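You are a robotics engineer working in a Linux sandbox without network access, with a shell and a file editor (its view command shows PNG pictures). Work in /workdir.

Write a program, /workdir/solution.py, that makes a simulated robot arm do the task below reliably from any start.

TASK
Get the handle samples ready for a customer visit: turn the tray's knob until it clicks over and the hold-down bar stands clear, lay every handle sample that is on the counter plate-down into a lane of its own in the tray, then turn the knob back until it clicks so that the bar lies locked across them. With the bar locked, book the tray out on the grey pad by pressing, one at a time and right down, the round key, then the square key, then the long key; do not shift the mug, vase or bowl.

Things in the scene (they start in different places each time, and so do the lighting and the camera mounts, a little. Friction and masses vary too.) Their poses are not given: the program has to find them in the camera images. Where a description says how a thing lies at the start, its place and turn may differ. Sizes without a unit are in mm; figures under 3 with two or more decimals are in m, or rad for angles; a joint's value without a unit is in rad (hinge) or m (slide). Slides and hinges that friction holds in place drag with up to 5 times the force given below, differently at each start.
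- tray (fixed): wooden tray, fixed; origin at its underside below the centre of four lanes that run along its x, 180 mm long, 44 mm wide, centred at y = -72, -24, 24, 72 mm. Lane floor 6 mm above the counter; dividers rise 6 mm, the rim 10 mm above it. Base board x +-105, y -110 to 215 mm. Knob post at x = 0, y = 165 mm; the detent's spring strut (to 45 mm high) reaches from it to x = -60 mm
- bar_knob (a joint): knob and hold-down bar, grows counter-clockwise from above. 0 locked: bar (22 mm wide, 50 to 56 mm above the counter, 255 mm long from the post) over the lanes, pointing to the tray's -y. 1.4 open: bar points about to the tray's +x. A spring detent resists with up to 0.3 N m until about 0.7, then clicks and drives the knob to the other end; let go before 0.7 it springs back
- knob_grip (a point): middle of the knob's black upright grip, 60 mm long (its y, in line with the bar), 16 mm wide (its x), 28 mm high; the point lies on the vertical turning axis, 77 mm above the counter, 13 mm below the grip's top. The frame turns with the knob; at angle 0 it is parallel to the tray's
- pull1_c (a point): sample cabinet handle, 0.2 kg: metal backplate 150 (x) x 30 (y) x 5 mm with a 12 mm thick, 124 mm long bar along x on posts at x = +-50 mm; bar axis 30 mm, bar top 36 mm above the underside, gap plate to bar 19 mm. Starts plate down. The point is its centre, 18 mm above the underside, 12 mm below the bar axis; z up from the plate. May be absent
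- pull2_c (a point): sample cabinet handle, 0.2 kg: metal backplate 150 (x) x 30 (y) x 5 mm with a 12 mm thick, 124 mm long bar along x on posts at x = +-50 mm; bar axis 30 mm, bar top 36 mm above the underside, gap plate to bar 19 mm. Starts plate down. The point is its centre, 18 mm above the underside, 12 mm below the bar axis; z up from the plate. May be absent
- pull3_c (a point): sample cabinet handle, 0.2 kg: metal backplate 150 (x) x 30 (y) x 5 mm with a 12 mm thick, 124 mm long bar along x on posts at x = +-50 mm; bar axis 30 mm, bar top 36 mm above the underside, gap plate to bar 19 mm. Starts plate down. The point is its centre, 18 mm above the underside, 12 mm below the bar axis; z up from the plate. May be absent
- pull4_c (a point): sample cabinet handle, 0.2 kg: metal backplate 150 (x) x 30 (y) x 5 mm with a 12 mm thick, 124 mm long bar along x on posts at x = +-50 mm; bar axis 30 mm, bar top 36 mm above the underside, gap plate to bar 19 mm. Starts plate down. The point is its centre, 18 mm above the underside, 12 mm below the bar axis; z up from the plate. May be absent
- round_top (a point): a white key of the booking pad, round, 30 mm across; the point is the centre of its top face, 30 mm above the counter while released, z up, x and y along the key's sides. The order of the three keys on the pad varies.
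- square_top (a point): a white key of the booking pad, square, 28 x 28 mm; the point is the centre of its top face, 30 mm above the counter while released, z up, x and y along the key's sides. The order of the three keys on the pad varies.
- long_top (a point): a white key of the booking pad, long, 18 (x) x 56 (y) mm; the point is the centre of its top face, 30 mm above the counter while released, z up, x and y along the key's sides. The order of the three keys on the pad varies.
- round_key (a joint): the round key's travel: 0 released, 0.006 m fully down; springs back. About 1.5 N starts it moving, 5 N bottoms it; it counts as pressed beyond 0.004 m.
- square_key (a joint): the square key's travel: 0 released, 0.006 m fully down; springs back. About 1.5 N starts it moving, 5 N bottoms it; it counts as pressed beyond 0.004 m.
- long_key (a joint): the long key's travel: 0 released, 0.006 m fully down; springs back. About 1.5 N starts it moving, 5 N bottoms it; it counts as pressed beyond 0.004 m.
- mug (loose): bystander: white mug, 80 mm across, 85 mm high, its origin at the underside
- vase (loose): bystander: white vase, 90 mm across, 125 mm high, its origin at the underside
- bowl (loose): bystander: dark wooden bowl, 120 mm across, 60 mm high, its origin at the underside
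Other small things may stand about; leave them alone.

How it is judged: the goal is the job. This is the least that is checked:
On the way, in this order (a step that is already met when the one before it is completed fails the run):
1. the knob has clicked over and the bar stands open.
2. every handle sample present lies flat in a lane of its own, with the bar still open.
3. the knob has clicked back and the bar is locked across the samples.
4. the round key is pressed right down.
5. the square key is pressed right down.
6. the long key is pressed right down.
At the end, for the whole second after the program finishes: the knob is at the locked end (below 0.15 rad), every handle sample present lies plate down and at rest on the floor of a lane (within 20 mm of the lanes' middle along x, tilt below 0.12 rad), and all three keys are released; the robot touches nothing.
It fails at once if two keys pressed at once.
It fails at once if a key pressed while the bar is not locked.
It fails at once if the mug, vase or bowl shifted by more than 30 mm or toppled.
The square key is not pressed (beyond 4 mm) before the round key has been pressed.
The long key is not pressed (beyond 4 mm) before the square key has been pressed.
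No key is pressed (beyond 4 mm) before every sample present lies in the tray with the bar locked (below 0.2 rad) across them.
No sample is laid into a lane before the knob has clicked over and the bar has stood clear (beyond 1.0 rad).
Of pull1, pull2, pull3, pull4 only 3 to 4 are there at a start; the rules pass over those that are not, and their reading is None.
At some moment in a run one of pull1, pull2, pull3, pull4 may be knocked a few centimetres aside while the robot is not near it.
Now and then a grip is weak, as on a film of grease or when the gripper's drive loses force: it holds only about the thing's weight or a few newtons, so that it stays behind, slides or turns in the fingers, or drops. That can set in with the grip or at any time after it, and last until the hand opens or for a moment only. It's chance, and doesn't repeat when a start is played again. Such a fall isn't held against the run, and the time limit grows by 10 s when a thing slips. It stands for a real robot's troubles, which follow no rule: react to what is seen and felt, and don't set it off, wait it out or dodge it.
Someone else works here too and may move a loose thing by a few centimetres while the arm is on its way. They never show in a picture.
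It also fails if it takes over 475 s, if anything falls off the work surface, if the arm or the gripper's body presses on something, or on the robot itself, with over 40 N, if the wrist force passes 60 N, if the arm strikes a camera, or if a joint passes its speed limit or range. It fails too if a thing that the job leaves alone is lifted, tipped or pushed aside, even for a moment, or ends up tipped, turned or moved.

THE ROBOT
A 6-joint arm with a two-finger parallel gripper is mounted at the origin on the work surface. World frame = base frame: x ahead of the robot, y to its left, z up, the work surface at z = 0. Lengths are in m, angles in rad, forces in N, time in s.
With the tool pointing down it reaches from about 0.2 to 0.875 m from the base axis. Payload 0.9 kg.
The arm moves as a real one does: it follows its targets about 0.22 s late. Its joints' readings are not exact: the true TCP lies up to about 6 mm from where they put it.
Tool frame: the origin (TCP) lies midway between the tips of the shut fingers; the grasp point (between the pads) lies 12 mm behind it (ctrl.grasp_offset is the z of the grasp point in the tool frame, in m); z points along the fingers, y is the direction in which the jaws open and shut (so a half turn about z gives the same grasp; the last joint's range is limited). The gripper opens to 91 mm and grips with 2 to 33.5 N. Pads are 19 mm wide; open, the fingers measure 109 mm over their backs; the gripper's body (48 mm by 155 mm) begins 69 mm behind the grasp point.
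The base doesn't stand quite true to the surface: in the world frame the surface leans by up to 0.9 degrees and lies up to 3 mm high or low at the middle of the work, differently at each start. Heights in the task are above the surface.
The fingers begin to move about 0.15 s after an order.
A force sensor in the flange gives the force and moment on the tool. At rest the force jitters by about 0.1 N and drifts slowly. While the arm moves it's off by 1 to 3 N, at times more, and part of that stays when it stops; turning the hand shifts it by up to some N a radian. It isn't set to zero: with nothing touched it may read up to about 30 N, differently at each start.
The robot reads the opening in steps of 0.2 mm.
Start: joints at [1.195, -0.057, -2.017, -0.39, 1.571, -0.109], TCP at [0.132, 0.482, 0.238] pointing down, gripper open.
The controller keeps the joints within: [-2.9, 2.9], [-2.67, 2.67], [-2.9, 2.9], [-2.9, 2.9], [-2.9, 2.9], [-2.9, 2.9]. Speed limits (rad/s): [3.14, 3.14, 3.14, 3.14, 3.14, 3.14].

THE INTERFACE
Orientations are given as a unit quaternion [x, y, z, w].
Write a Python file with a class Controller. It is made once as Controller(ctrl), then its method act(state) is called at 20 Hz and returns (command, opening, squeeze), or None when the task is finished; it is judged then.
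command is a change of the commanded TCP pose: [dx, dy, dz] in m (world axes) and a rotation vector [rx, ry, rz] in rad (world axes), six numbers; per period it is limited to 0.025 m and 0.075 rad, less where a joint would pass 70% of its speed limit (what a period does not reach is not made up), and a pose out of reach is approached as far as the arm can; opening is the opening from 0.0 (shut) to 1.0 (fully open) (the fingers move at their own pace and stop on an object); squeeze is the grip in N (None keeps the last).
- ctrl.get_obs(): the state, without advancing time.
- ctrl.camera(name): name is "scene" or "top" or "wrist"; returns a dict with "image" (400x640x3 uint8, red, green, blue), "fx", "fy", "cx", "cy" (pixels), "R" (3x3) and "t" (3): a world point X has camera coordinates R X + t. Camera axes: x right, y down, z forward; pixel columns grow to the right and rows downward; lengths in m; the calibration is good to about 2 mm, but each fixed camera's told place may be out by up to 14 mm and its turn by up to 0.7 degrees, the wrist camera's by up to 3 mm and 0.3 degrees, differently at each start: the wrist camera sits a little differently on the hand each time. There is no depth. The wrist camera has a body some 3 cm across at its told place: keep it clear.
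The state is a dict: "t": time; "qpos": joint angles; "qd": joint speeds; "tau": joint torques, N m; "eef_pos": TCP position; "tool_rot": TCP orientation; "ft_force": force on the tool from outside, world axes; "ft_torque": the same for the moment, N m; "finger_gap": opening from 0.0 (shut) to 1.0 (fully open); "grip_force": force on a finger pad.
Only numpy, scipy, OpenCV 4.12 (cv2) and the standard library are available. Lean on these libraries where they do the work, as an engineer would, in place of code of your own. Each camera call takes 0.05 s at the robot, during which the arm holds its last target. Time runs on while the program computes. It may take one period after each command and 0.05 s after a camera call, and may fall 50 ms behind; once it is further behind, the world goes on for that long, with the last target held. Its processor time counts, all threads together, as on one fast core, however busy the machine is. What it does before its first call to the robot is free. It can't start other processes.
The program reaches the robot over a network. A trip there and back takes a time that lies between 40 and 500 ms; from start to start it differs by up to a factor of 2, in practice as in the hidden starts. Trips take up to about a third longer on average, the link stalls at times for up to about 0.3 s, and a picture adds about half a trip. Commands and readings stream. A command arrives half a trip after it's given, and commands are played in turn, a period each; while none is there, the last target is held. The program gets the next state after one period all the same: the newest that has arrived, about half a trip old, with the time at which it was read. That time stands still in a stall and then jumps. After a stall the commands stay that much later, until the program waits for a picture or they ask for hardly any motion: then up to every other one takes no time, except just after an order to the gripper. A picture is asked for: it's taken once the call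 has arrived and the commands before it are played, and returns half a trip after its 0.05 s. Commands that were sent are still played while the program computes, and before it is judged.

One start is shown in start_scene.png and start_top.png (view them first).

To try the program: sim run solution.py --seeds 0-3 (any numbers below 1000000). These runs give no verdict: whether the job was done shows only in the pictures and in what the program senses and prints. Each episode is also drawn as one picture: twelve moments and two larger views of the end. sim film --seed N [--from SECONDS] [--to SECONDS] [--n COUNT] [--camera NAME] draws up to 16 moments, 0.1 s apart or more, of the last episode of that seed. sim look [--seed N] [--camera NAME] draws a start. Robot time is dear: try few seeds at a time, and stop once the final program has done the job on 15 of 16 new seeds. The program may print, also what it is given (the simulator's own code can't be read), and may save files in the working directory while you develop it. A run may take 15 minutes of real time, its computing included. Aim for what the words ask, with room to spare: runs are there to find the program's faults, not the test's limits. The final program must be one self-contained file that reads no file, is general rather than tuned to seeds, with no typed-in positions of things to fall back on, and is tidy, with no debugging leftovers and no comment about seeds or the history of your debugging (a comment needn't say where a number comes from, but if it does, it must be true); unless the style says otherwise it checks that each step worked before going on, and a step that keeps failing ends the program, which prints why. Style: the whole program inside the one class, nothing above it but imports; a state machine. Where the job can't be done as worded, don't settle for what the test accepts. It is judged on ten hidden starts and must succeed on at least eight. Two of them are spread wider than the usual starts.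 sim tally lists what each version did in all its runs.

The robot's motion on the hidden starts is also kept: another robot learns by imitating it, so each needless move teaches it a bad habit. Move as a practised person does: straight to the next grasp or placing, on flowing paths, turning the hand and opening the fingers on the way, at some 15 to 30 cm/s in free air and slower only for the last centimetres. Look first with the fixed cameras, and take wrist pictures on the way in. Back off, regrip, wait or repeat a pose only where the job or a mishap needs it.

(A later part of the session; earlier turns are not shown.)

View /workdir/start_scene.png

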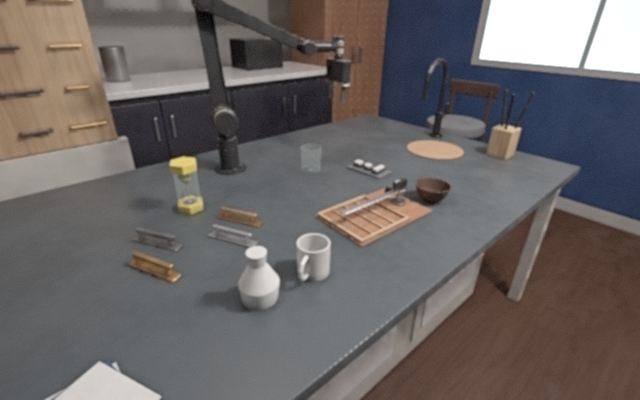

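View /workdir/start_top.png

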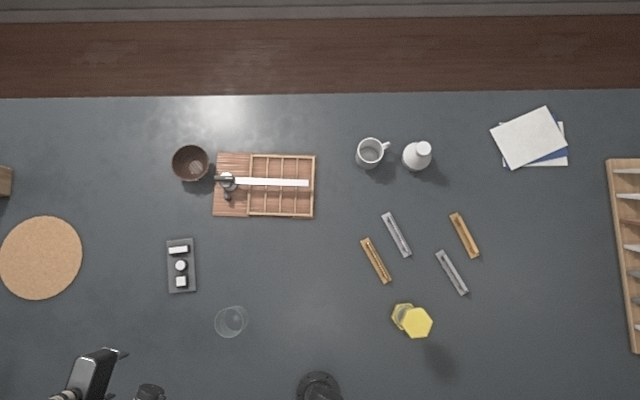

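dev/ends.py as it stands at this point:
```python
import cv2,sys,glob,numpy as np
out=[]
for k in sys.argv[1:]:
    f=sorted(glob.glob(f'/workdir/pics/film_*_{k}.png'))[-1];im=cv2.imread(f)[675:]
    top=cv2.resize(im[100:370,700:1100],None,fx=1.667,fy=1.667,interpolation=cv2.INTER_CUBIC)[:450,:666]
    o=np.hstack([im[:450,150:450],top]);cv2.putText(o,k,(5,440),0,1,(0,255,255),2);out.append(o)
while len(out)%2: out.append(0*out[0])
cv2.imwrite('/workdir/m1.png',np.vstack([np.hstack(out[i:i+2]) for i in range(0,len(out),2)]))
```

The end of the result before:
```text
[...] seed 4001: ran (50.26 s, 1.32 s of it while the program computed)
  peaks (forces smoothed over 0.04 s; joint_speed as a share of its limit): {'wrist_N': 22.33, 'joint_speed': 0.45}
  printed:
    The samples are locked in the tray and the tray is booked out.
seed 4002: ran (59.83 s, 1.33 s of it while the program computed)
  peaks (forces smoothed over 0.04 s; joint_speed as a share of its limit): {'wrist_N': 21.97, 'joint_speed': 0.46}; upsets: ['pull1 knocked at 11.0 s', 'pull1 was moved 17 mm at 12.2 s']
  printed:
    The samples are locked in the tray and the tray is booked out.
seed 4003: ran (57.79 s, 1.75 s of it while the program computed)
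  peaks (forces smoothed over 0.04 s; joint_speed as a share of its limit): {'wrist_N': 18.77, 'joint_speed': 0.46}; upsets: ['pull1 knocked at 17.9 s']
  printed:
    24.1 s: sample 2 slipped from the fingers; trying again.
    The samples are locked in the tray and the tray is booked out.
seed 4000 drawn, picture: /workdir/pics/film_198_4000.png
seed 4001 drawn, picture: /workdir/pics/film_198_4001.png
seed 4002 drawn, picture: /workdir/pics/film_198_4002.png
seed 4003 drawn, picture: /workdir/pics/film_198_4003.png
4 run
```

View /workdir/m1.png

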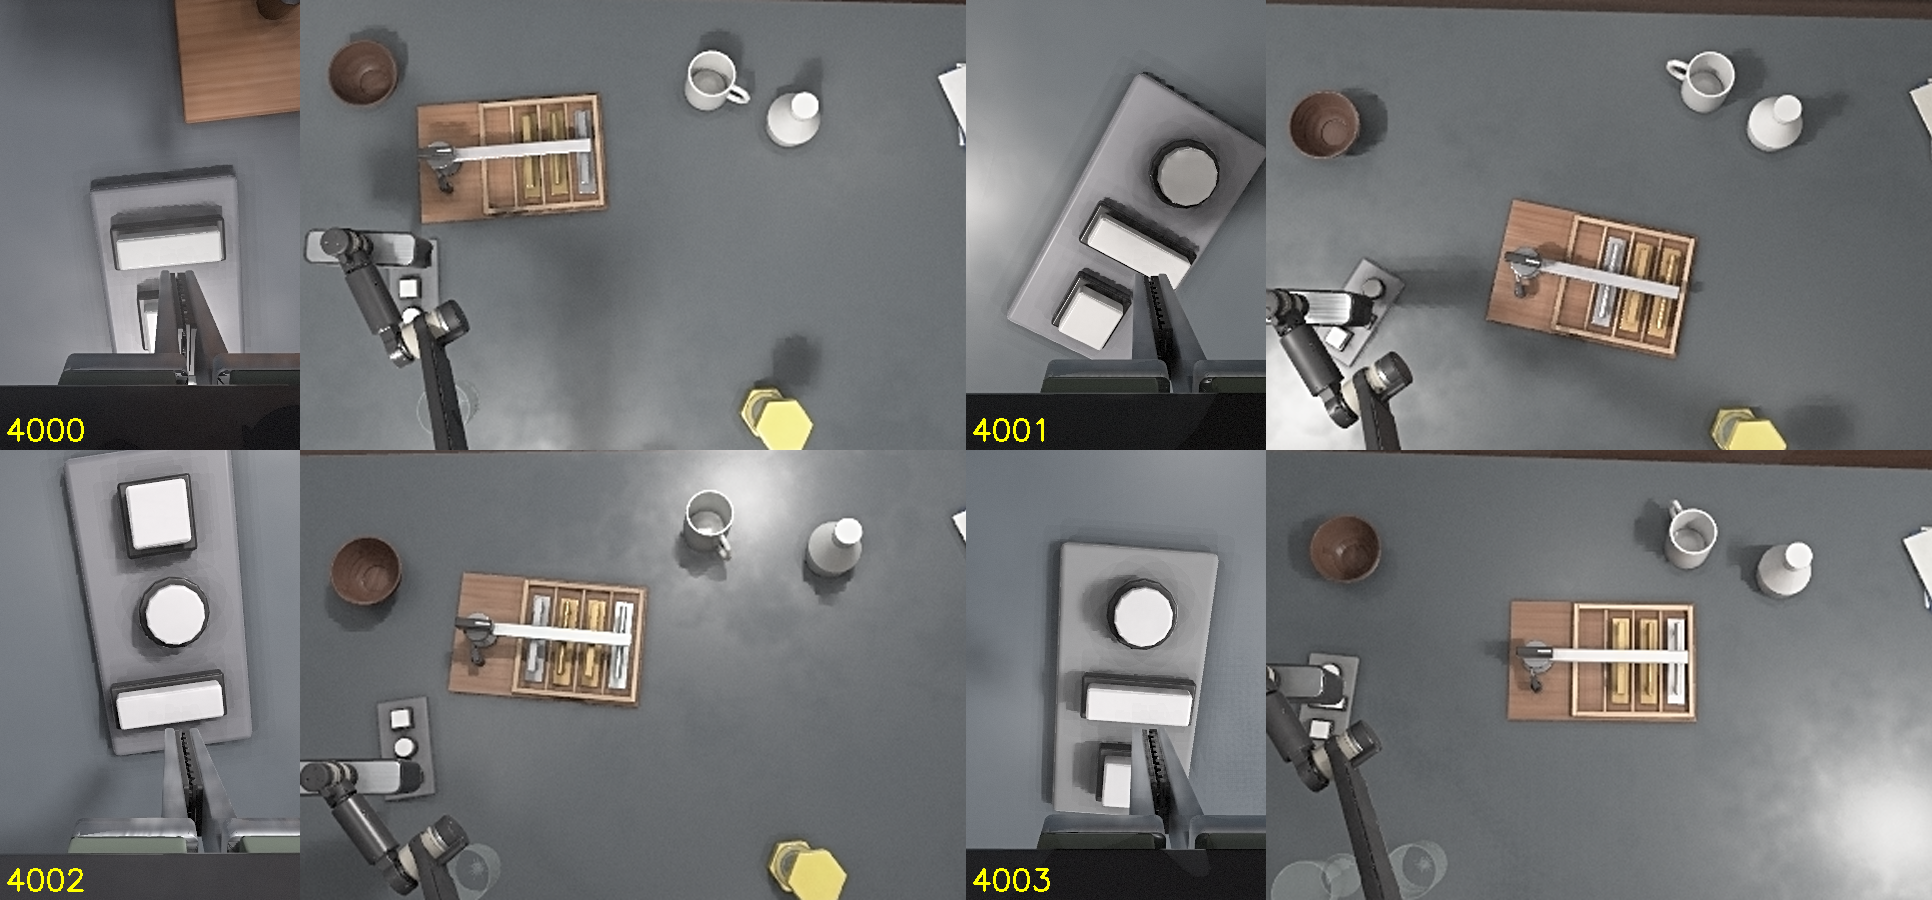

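```bash
cd /workdir && sim run solution.py --seeds 4004-4007 && python3 dev/ends.py 4004 4005 4006 4007; cat > dev/full.py <<'P'
import cv2,sys,glob,numpy as np
out=[]
for k in sys.argv[1:]:
    im=cv2.imread(sorted(glob.glob(f'/workdir/pics/film_*_{k}.png'))[-1])
    o=np.vstack([cv2.resize(im[:225,:300],None,fx=2,fy=2,interpolation=cv2.INTER_CUBIC),im[675:,600:]]);cv2.putText(o,k,(5,440),0,1,(0,255,255),2);out.append(o)
cv2.imwrite('/workdir/m2.png',np.hstack(out))
P
python3 dev/full.py 4000 4001 4003
```

View /workdir/m2.png

View /workdir/m1.png

```text
seed 4004: ran (53.07 s, 1.25 s of it while the program computed)
  peaks (forces smoothed over 0.04 s; joint_speed as a share of its limit): {'wrist_N': 18.78, 'joint_speed': 0.44}; upsets: ['pull2 knocked at 9.5 s', 'pull1 was moved 32 mm at 12.4 s']
  printed:
    The samples are locked in the tray and the tray is booked out.
seed 4005: ran (52.22 s, 1.73 s of it while the program computed)
  peaks (forces smoothed over 0.04 s; joint_speed as a share of its limit): {'wrist_N': 28.68, 'joint_speed': 0.47}
  printed:
    22.2 s: sample 2 slipped from the fingers; trying again.
    The samples are locked in the tray and the tray is booked out.
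seed 4006: ran (61.51 s, 1.38 s of it while the program computed)
  peaks (forces smoothed over 0.04 s; joint_speed as a share of its limit): {'wrist_N': 25.8, 'joint_speed': 0.46}
  printed:
    The samples are locked in the tray and the tray is booked out.
seed 4007: ran (58.8 s, 1.41 s of it while the program computed)
  peaks (forces smoothed over 0.04 s; joint_speed as a share of its limit): {'wrist_N': 18.82, 'joint_speed': 0.45}; upsets: ['pull1 was moved 26 mm at 12.0 s', 'pull3 knocked at 24.6 s']
  printed:
    The samples are locked in the tray and the tray is booked out.
seed 4004 drawn, picture: /workdir/pics/film_202_4004.png
seed 4005 drawn, picture: /workdir/pics/film_202_4005.png
seed 4006 drawn, picture: /workdir/pics/film_202_4006.png
seed 4007 drawn, picture: /workdir/pics/film_202_4007.png
4 run
```

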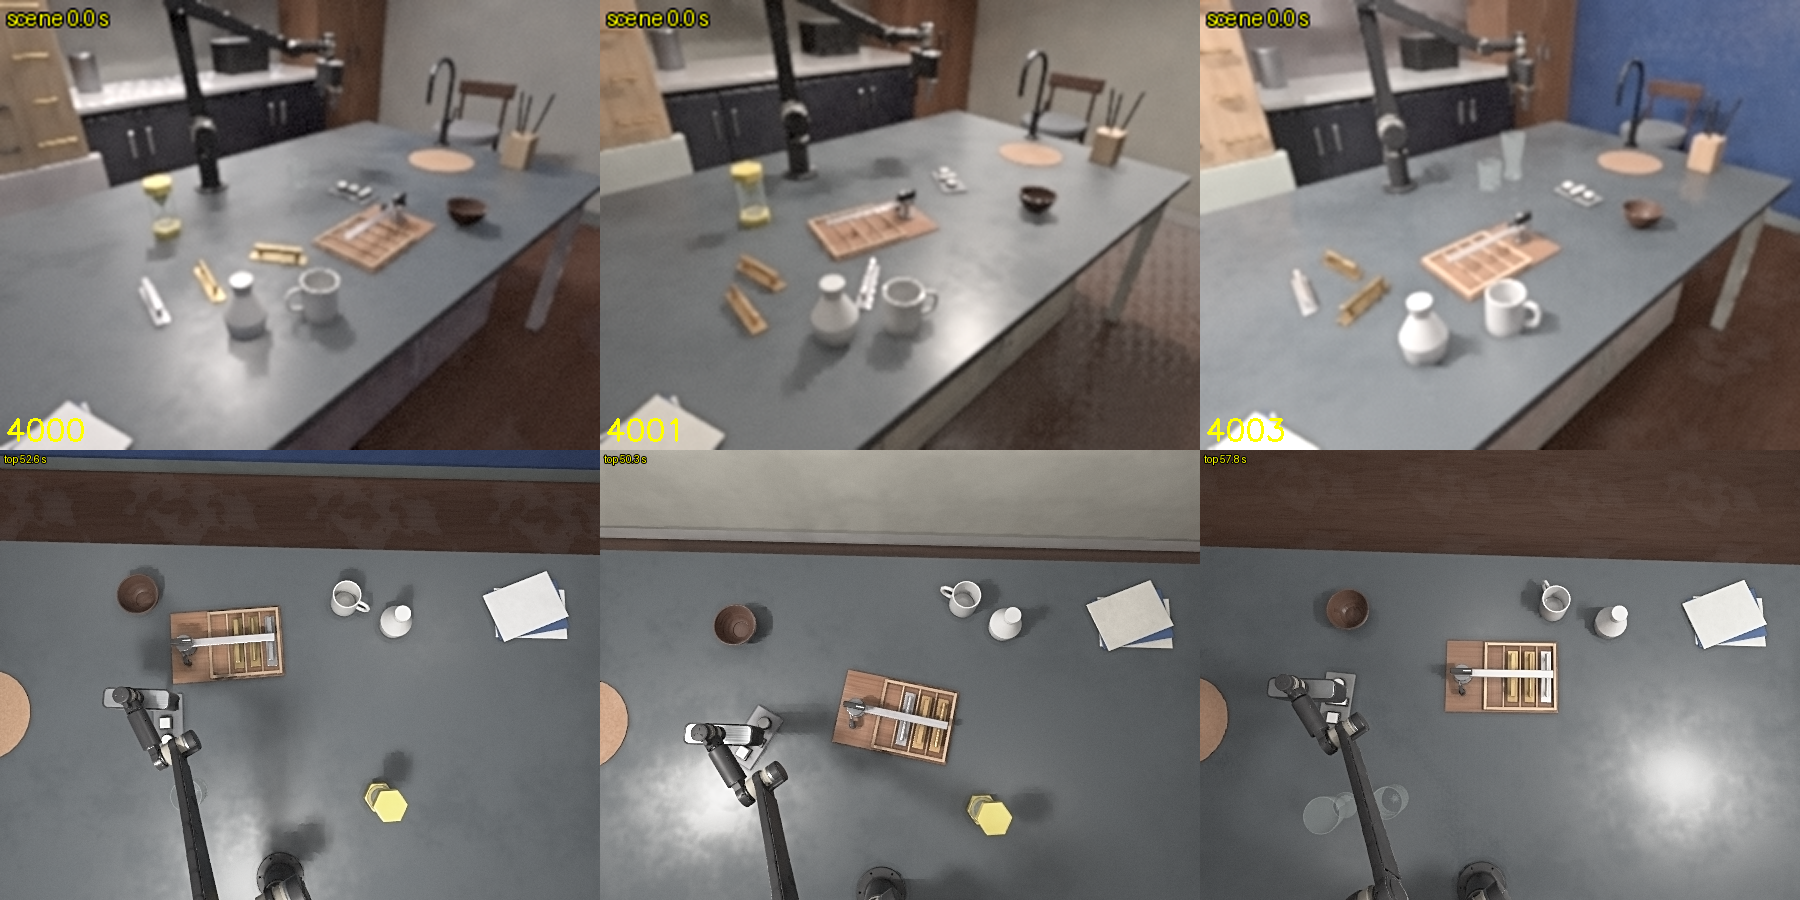

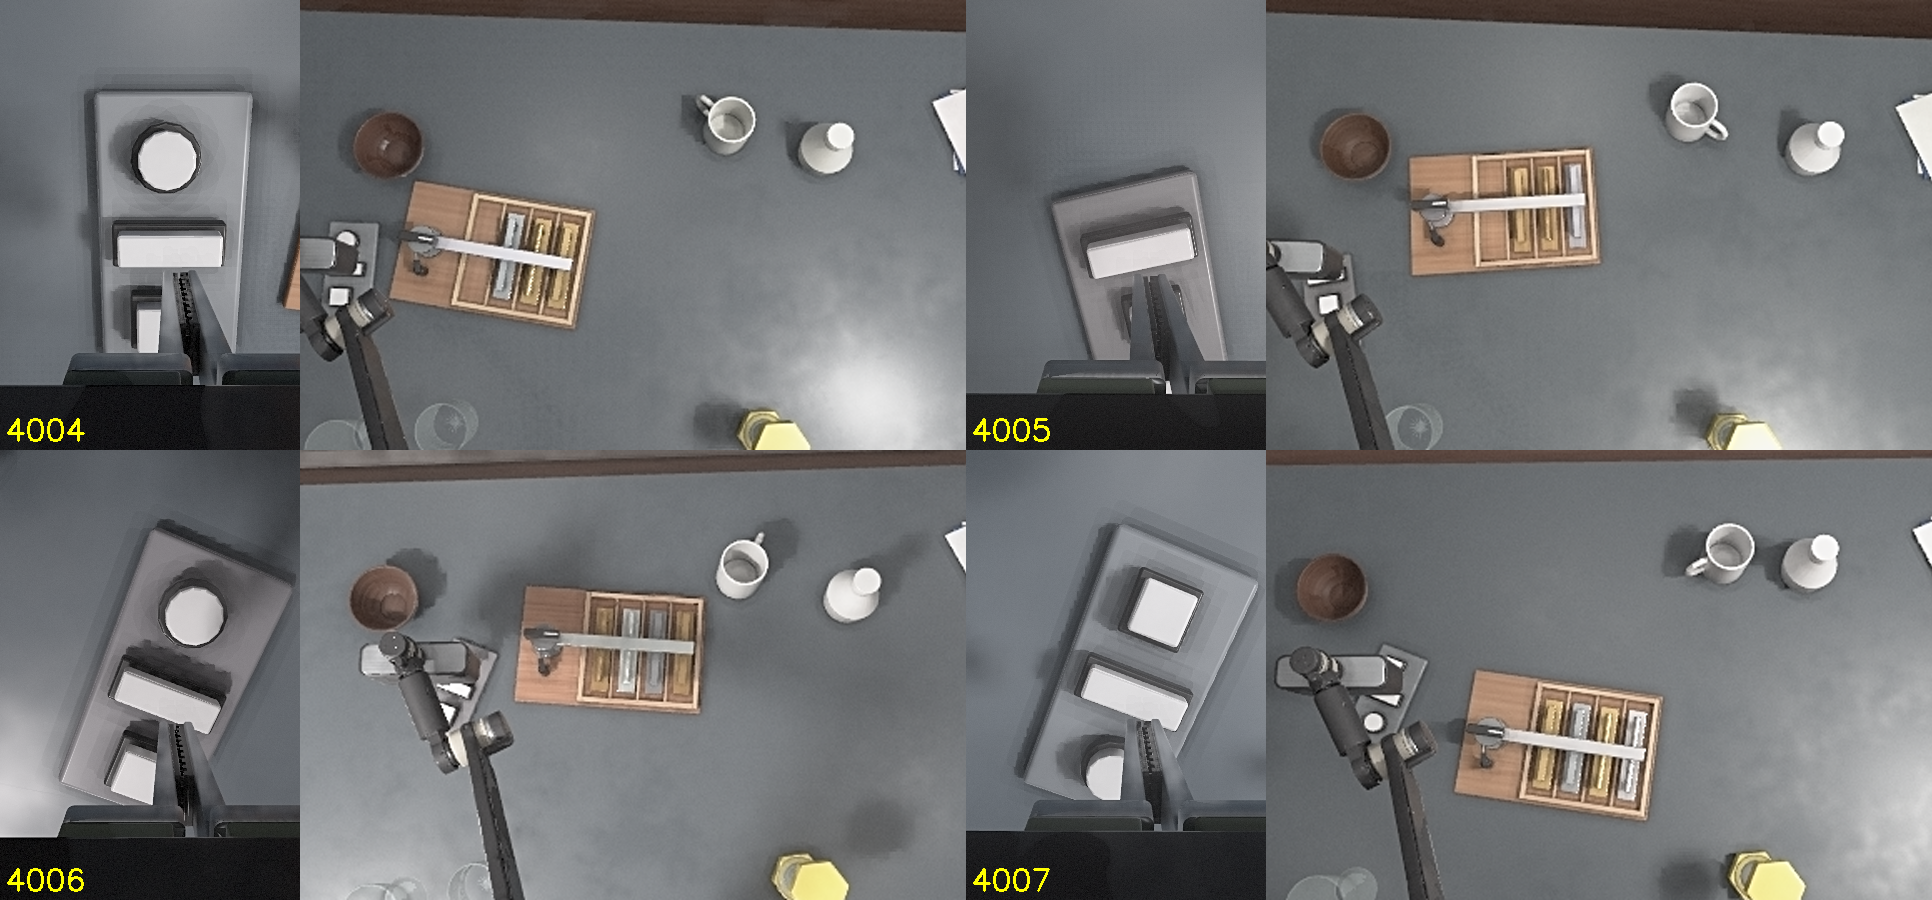

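```bash
cd /workdir && sim run solution.py --seeds 4008-4011 && python3 dev/ends.py 4008 4009 4010 4011
```

View /workdir/m1.png

```text
seed 4008: ran (58.34 s, 1.38 s of it while the program computed)
  peaks (forces smoothed over 0.04 s; joint_speed as a share of its limit): {'wrist_N': 29.38, 'joint_speed': 0.44}; upsets: ['pull1 was moved 23 mm at 13.0 s', 'pull2 knocked at 15.2 s']
  printed:
    The samples are locked in the tray and the tray is booked out.
seed 4009: ran (57.45 s, 1.3 s of it while the program computed)
  peaks (forces smoothed over 0.04 s; joint_speed as a share of its limit): {'wrist_N': 13.47, 'joint_speed': 0.48}
  printed:
    The samples are locked in the tray and the tray is booked out.
seed 4010: ran (56.84 s, 1.5 s of it while the program computed)
  peaks (forces smoothed over 0.04 s; joint_speed as a share of its limit): {'wrist_N': 24.77, 'joint_speed': 0.46}; upsets: ['pull1 was moved 19 mm at 18.6 s', 'pull2 knocked at 46.3 s']
  printed:
    The samples are locked in the tray and the tray is booked out.
seed 4011: ran (49.3 s, 1.23 s of it while the program computed)
  peaks (forces smoothed over 0.04 s; joint_speed as a share of its limit): {'wrist_N': 27.11, 'joint_speed': 0.46}; upsets: ['pull2 was moved 21 mm at 12.3 s']
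  printed:
    The samples are locked in the tray and the tray is booked out.
seed 4008 drawn, picture: /workdir/pics/film_206_4008.png
seed 4009 drawn, picture: /workdir/pics/film_206_4009.png
seed 4010 drawn, picture: /workdir/pics/film_206_4010.png
seed 4011 drawn, picture: /workdir/pics/film_206_4011.png
4 run
```

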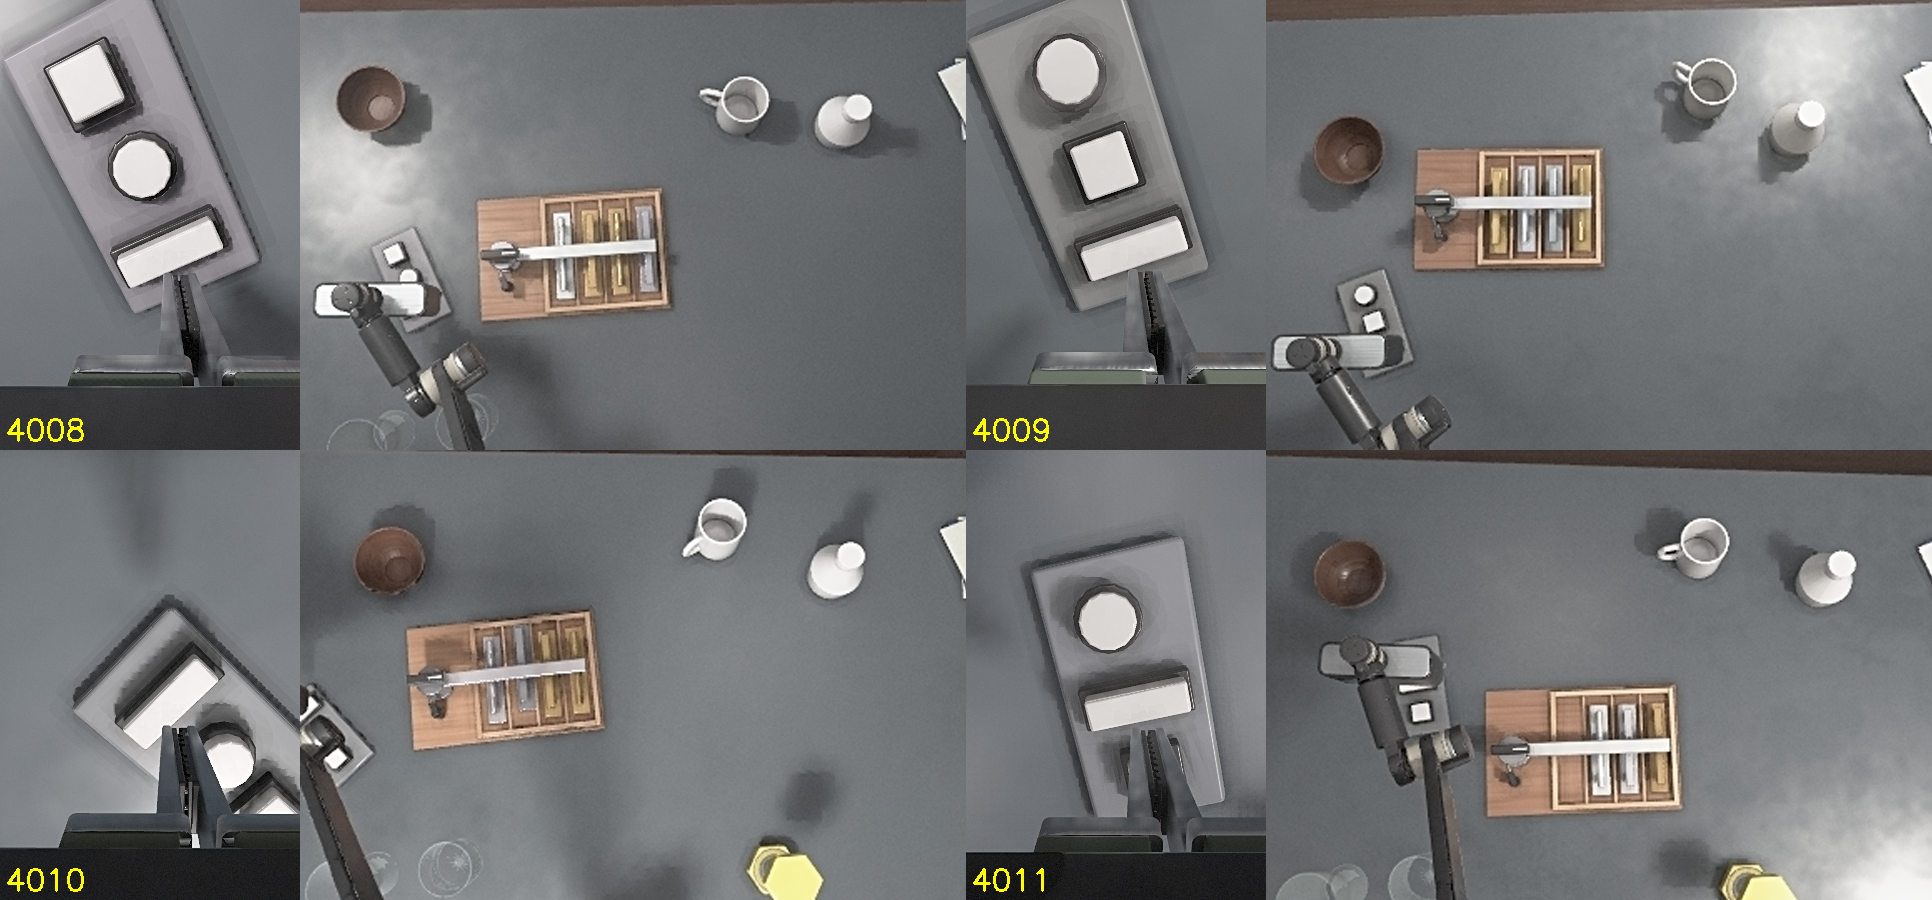

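```bash
cd /workdir && sim run solution.py --seeds 4012-4015 && python3 dev/ends.py 4012 4013 4014 4015; sim tally | tail -8; md5sum solution.py
```

View /workdir/m1.png

```text
seed 4012: ran (55.84 s, 1.54 s of it while the program computed)
  peaks (forces smoothed over 0.04 s; joint_speed as a share of its limit): {'wrist_N': 16.12, 'joint_speed': 0.47}; upsets: ['pull2 knocked at 18.3 s']
  printed:
    The samples are locked in the tray and the tray is booked out.
seed 4013: ran (48.39 s, 1.3 s of it while the program computed)
  peaks (forces smoothed over 0.04 s; joint_speed as a share of its limit): {'wrist_N': 22.15, 'joint_speed': 0.45}; upsets: ['pull3 knocked at 15.0 s']
  printed:
    The samples are locked in the tray and the tray is booked out.
seed 4014: ran (54.81 s, 1.76 s of it while the program computed)
  peaks (forces smoothed over 0.04 s; joint_speed as a share of its limit): {'wrist_N': 32.36, 'joint_speed': 0.44}; upsets: ['pull1 was moved 34 mm at 12.0 s', 'pull2 knocked at 18.6 s']
  printed:
    22.5 s: sample 2 slipped from the fingers; trying again.
    The samples are locked in the tray and the tray is booked out.
seed 4015: ran (51.32 s, 1.41 s of it while the program computed)
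  peaks (forces smoothed over 0.04 s; joint_speed as a share of its limit): {'wrist_N': 29.88, 'joint_speed': 0.46}; upsets: ['pull3 knocked at 19.9 s']
  printed:
    The samples are locked in the tray and the tray is booked out.
seed 4012 drawn, picture: /workdir/pics/film_210_4012.png
seed 4013 drawn, picture: /workdir/pics/film_210_4013.png
seed 4014 drawn, picture: /workdir/pics/film_210_4014.png
seed 4015 drawn, picture: /workdir/pics/film_210_4015.png
4 run
version 17, solution.py: 4 runs, on seeds 2000-2003; peak wrist force 32 N, highest fall 1 mm, largest shift of a thing to be left alone 0 mm
version 18, dev/logged_x.py: 1 runs, on seeds 2000; peak wrist force 26 N, highest fall 0 mm, largest shift of a thing to be left alone 0 mm
version 19, dev/logged_x.py: 1 runs, on seeds 100; peak wrist force 21 N, highest fall 0 mm, largest shift of a thing to be left alone 0 mm
version 20, dev/logged.py: 2 runs, on seeds 2000,3007; peak wrist force 40 N, highest fall 0 mm, largest shift of a thing to be left alone 0 mm
version 21, solution.py: 8 runs, on seeds 3000-3007; peak wrist force 40 N, highest fall 0 mm, largest shift of a thing to be left alone 0 mm
version 22, dev/logged_x.py: 1 runs, on seeds 3007; peak wrist force 38 N, highest fall 0 mm, largest shift of a thing to be left alone 0 mm
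version 23, dev/logged_x.py: 2 runs, on seeds 2000,3007; peak wrist force 32 N, highest fall 0 mm, largest shift of a thing to be left alone 0 mm
version 24, solution.py as it stands: 16 runs, on seeds 4000-4015; peak wrist force 32 N, highest fall 1 mm, largest shift of a thing to be left alone 0 mm
6cad21456c9f1e6327f0017333c4bb08  solution.py
```

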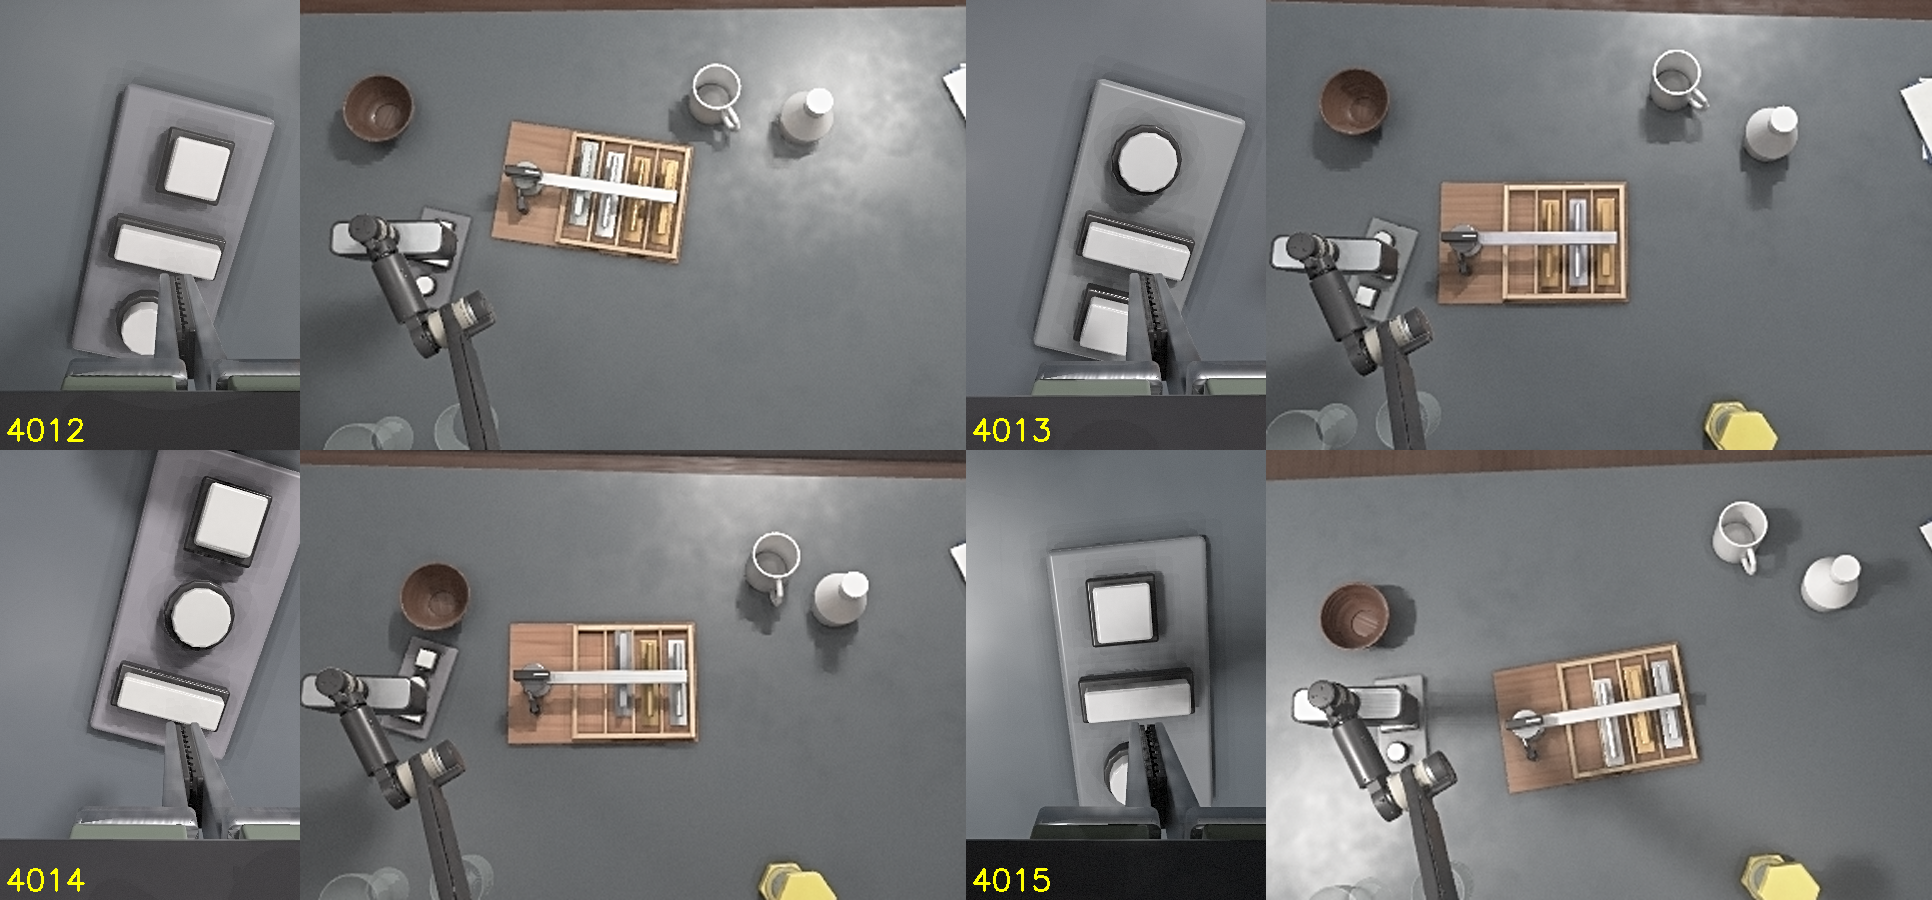

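```bash
cd /workdir && python3 - <<'P'
import cv2,glob,numpy as np
o=[]
for k,(x,y) in {'4010':(165,185),'4012':(215,165),'4014':(220,190),'4015':(230,205)}.items():
    im=cv2.imread(sorted(glob.glob(f'pics/film_*_{k}.png'))[-1])[675:,600:]
    c=cv2.resize(im[y-5:y+95,x:x+135],None,fx=6,fy=6,interpolation=cv2.INTER_CUBIC);cv2.putText(c,k,(5,30),0,1,(0,255,255),2);o.append(c)
cv2.imwrite('m1.png',np.vstack([np.hstack(o[:2]),np.hstack(o[2:])]))
import ast,re
s=open('solution.py').read();t=ast.parse(s)
print([type(n).__name__ for n in t.body],max(map(len,s.splitlines())),len(s.splitlines()))
names=re.findall(r'def (\w+)',s)+re.findall(r'\b[A-Z][A-Z_]{2,}\b',s)
print('used once:',[n for n in set(names) if len(re.findall(r'\b'+n+r'\b',s))<2])
print(re.findall(r'(?i)seed|debug|dbg|\bopen\(|pickle|imwrite',s))
P
```

View /workdir/m1.png

```text
['ImportFrom', 'ImportFrom', 'ImportFrom', 'Import', 'Import', 'ImportFrom', 'ClassDef'] 119 952
used once: ['MORPH_OPEN', '__init__', 'WARP_INVERSE_MAP', 'RETR_EXTERNAL', 'TM_CCORR', 'MORPH_CLOSE', 'CHAIN_APPROX_NONE', 'act']
[]
```

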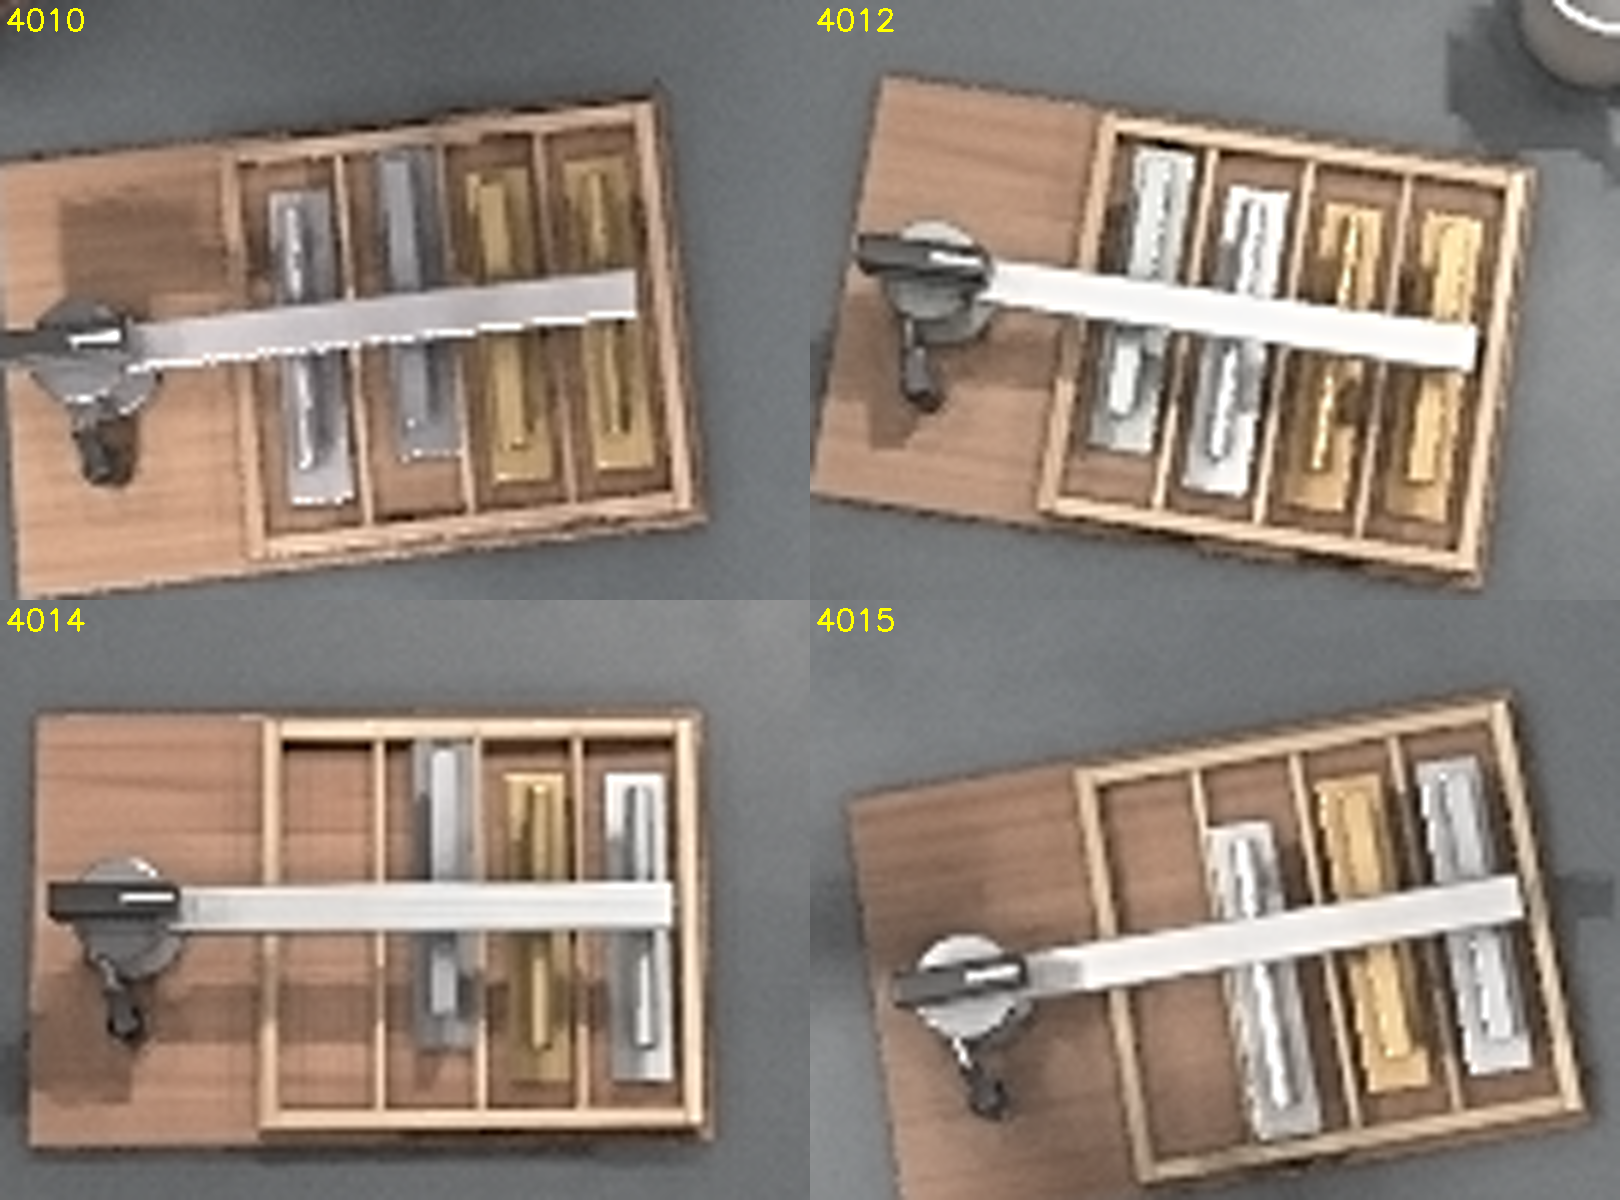

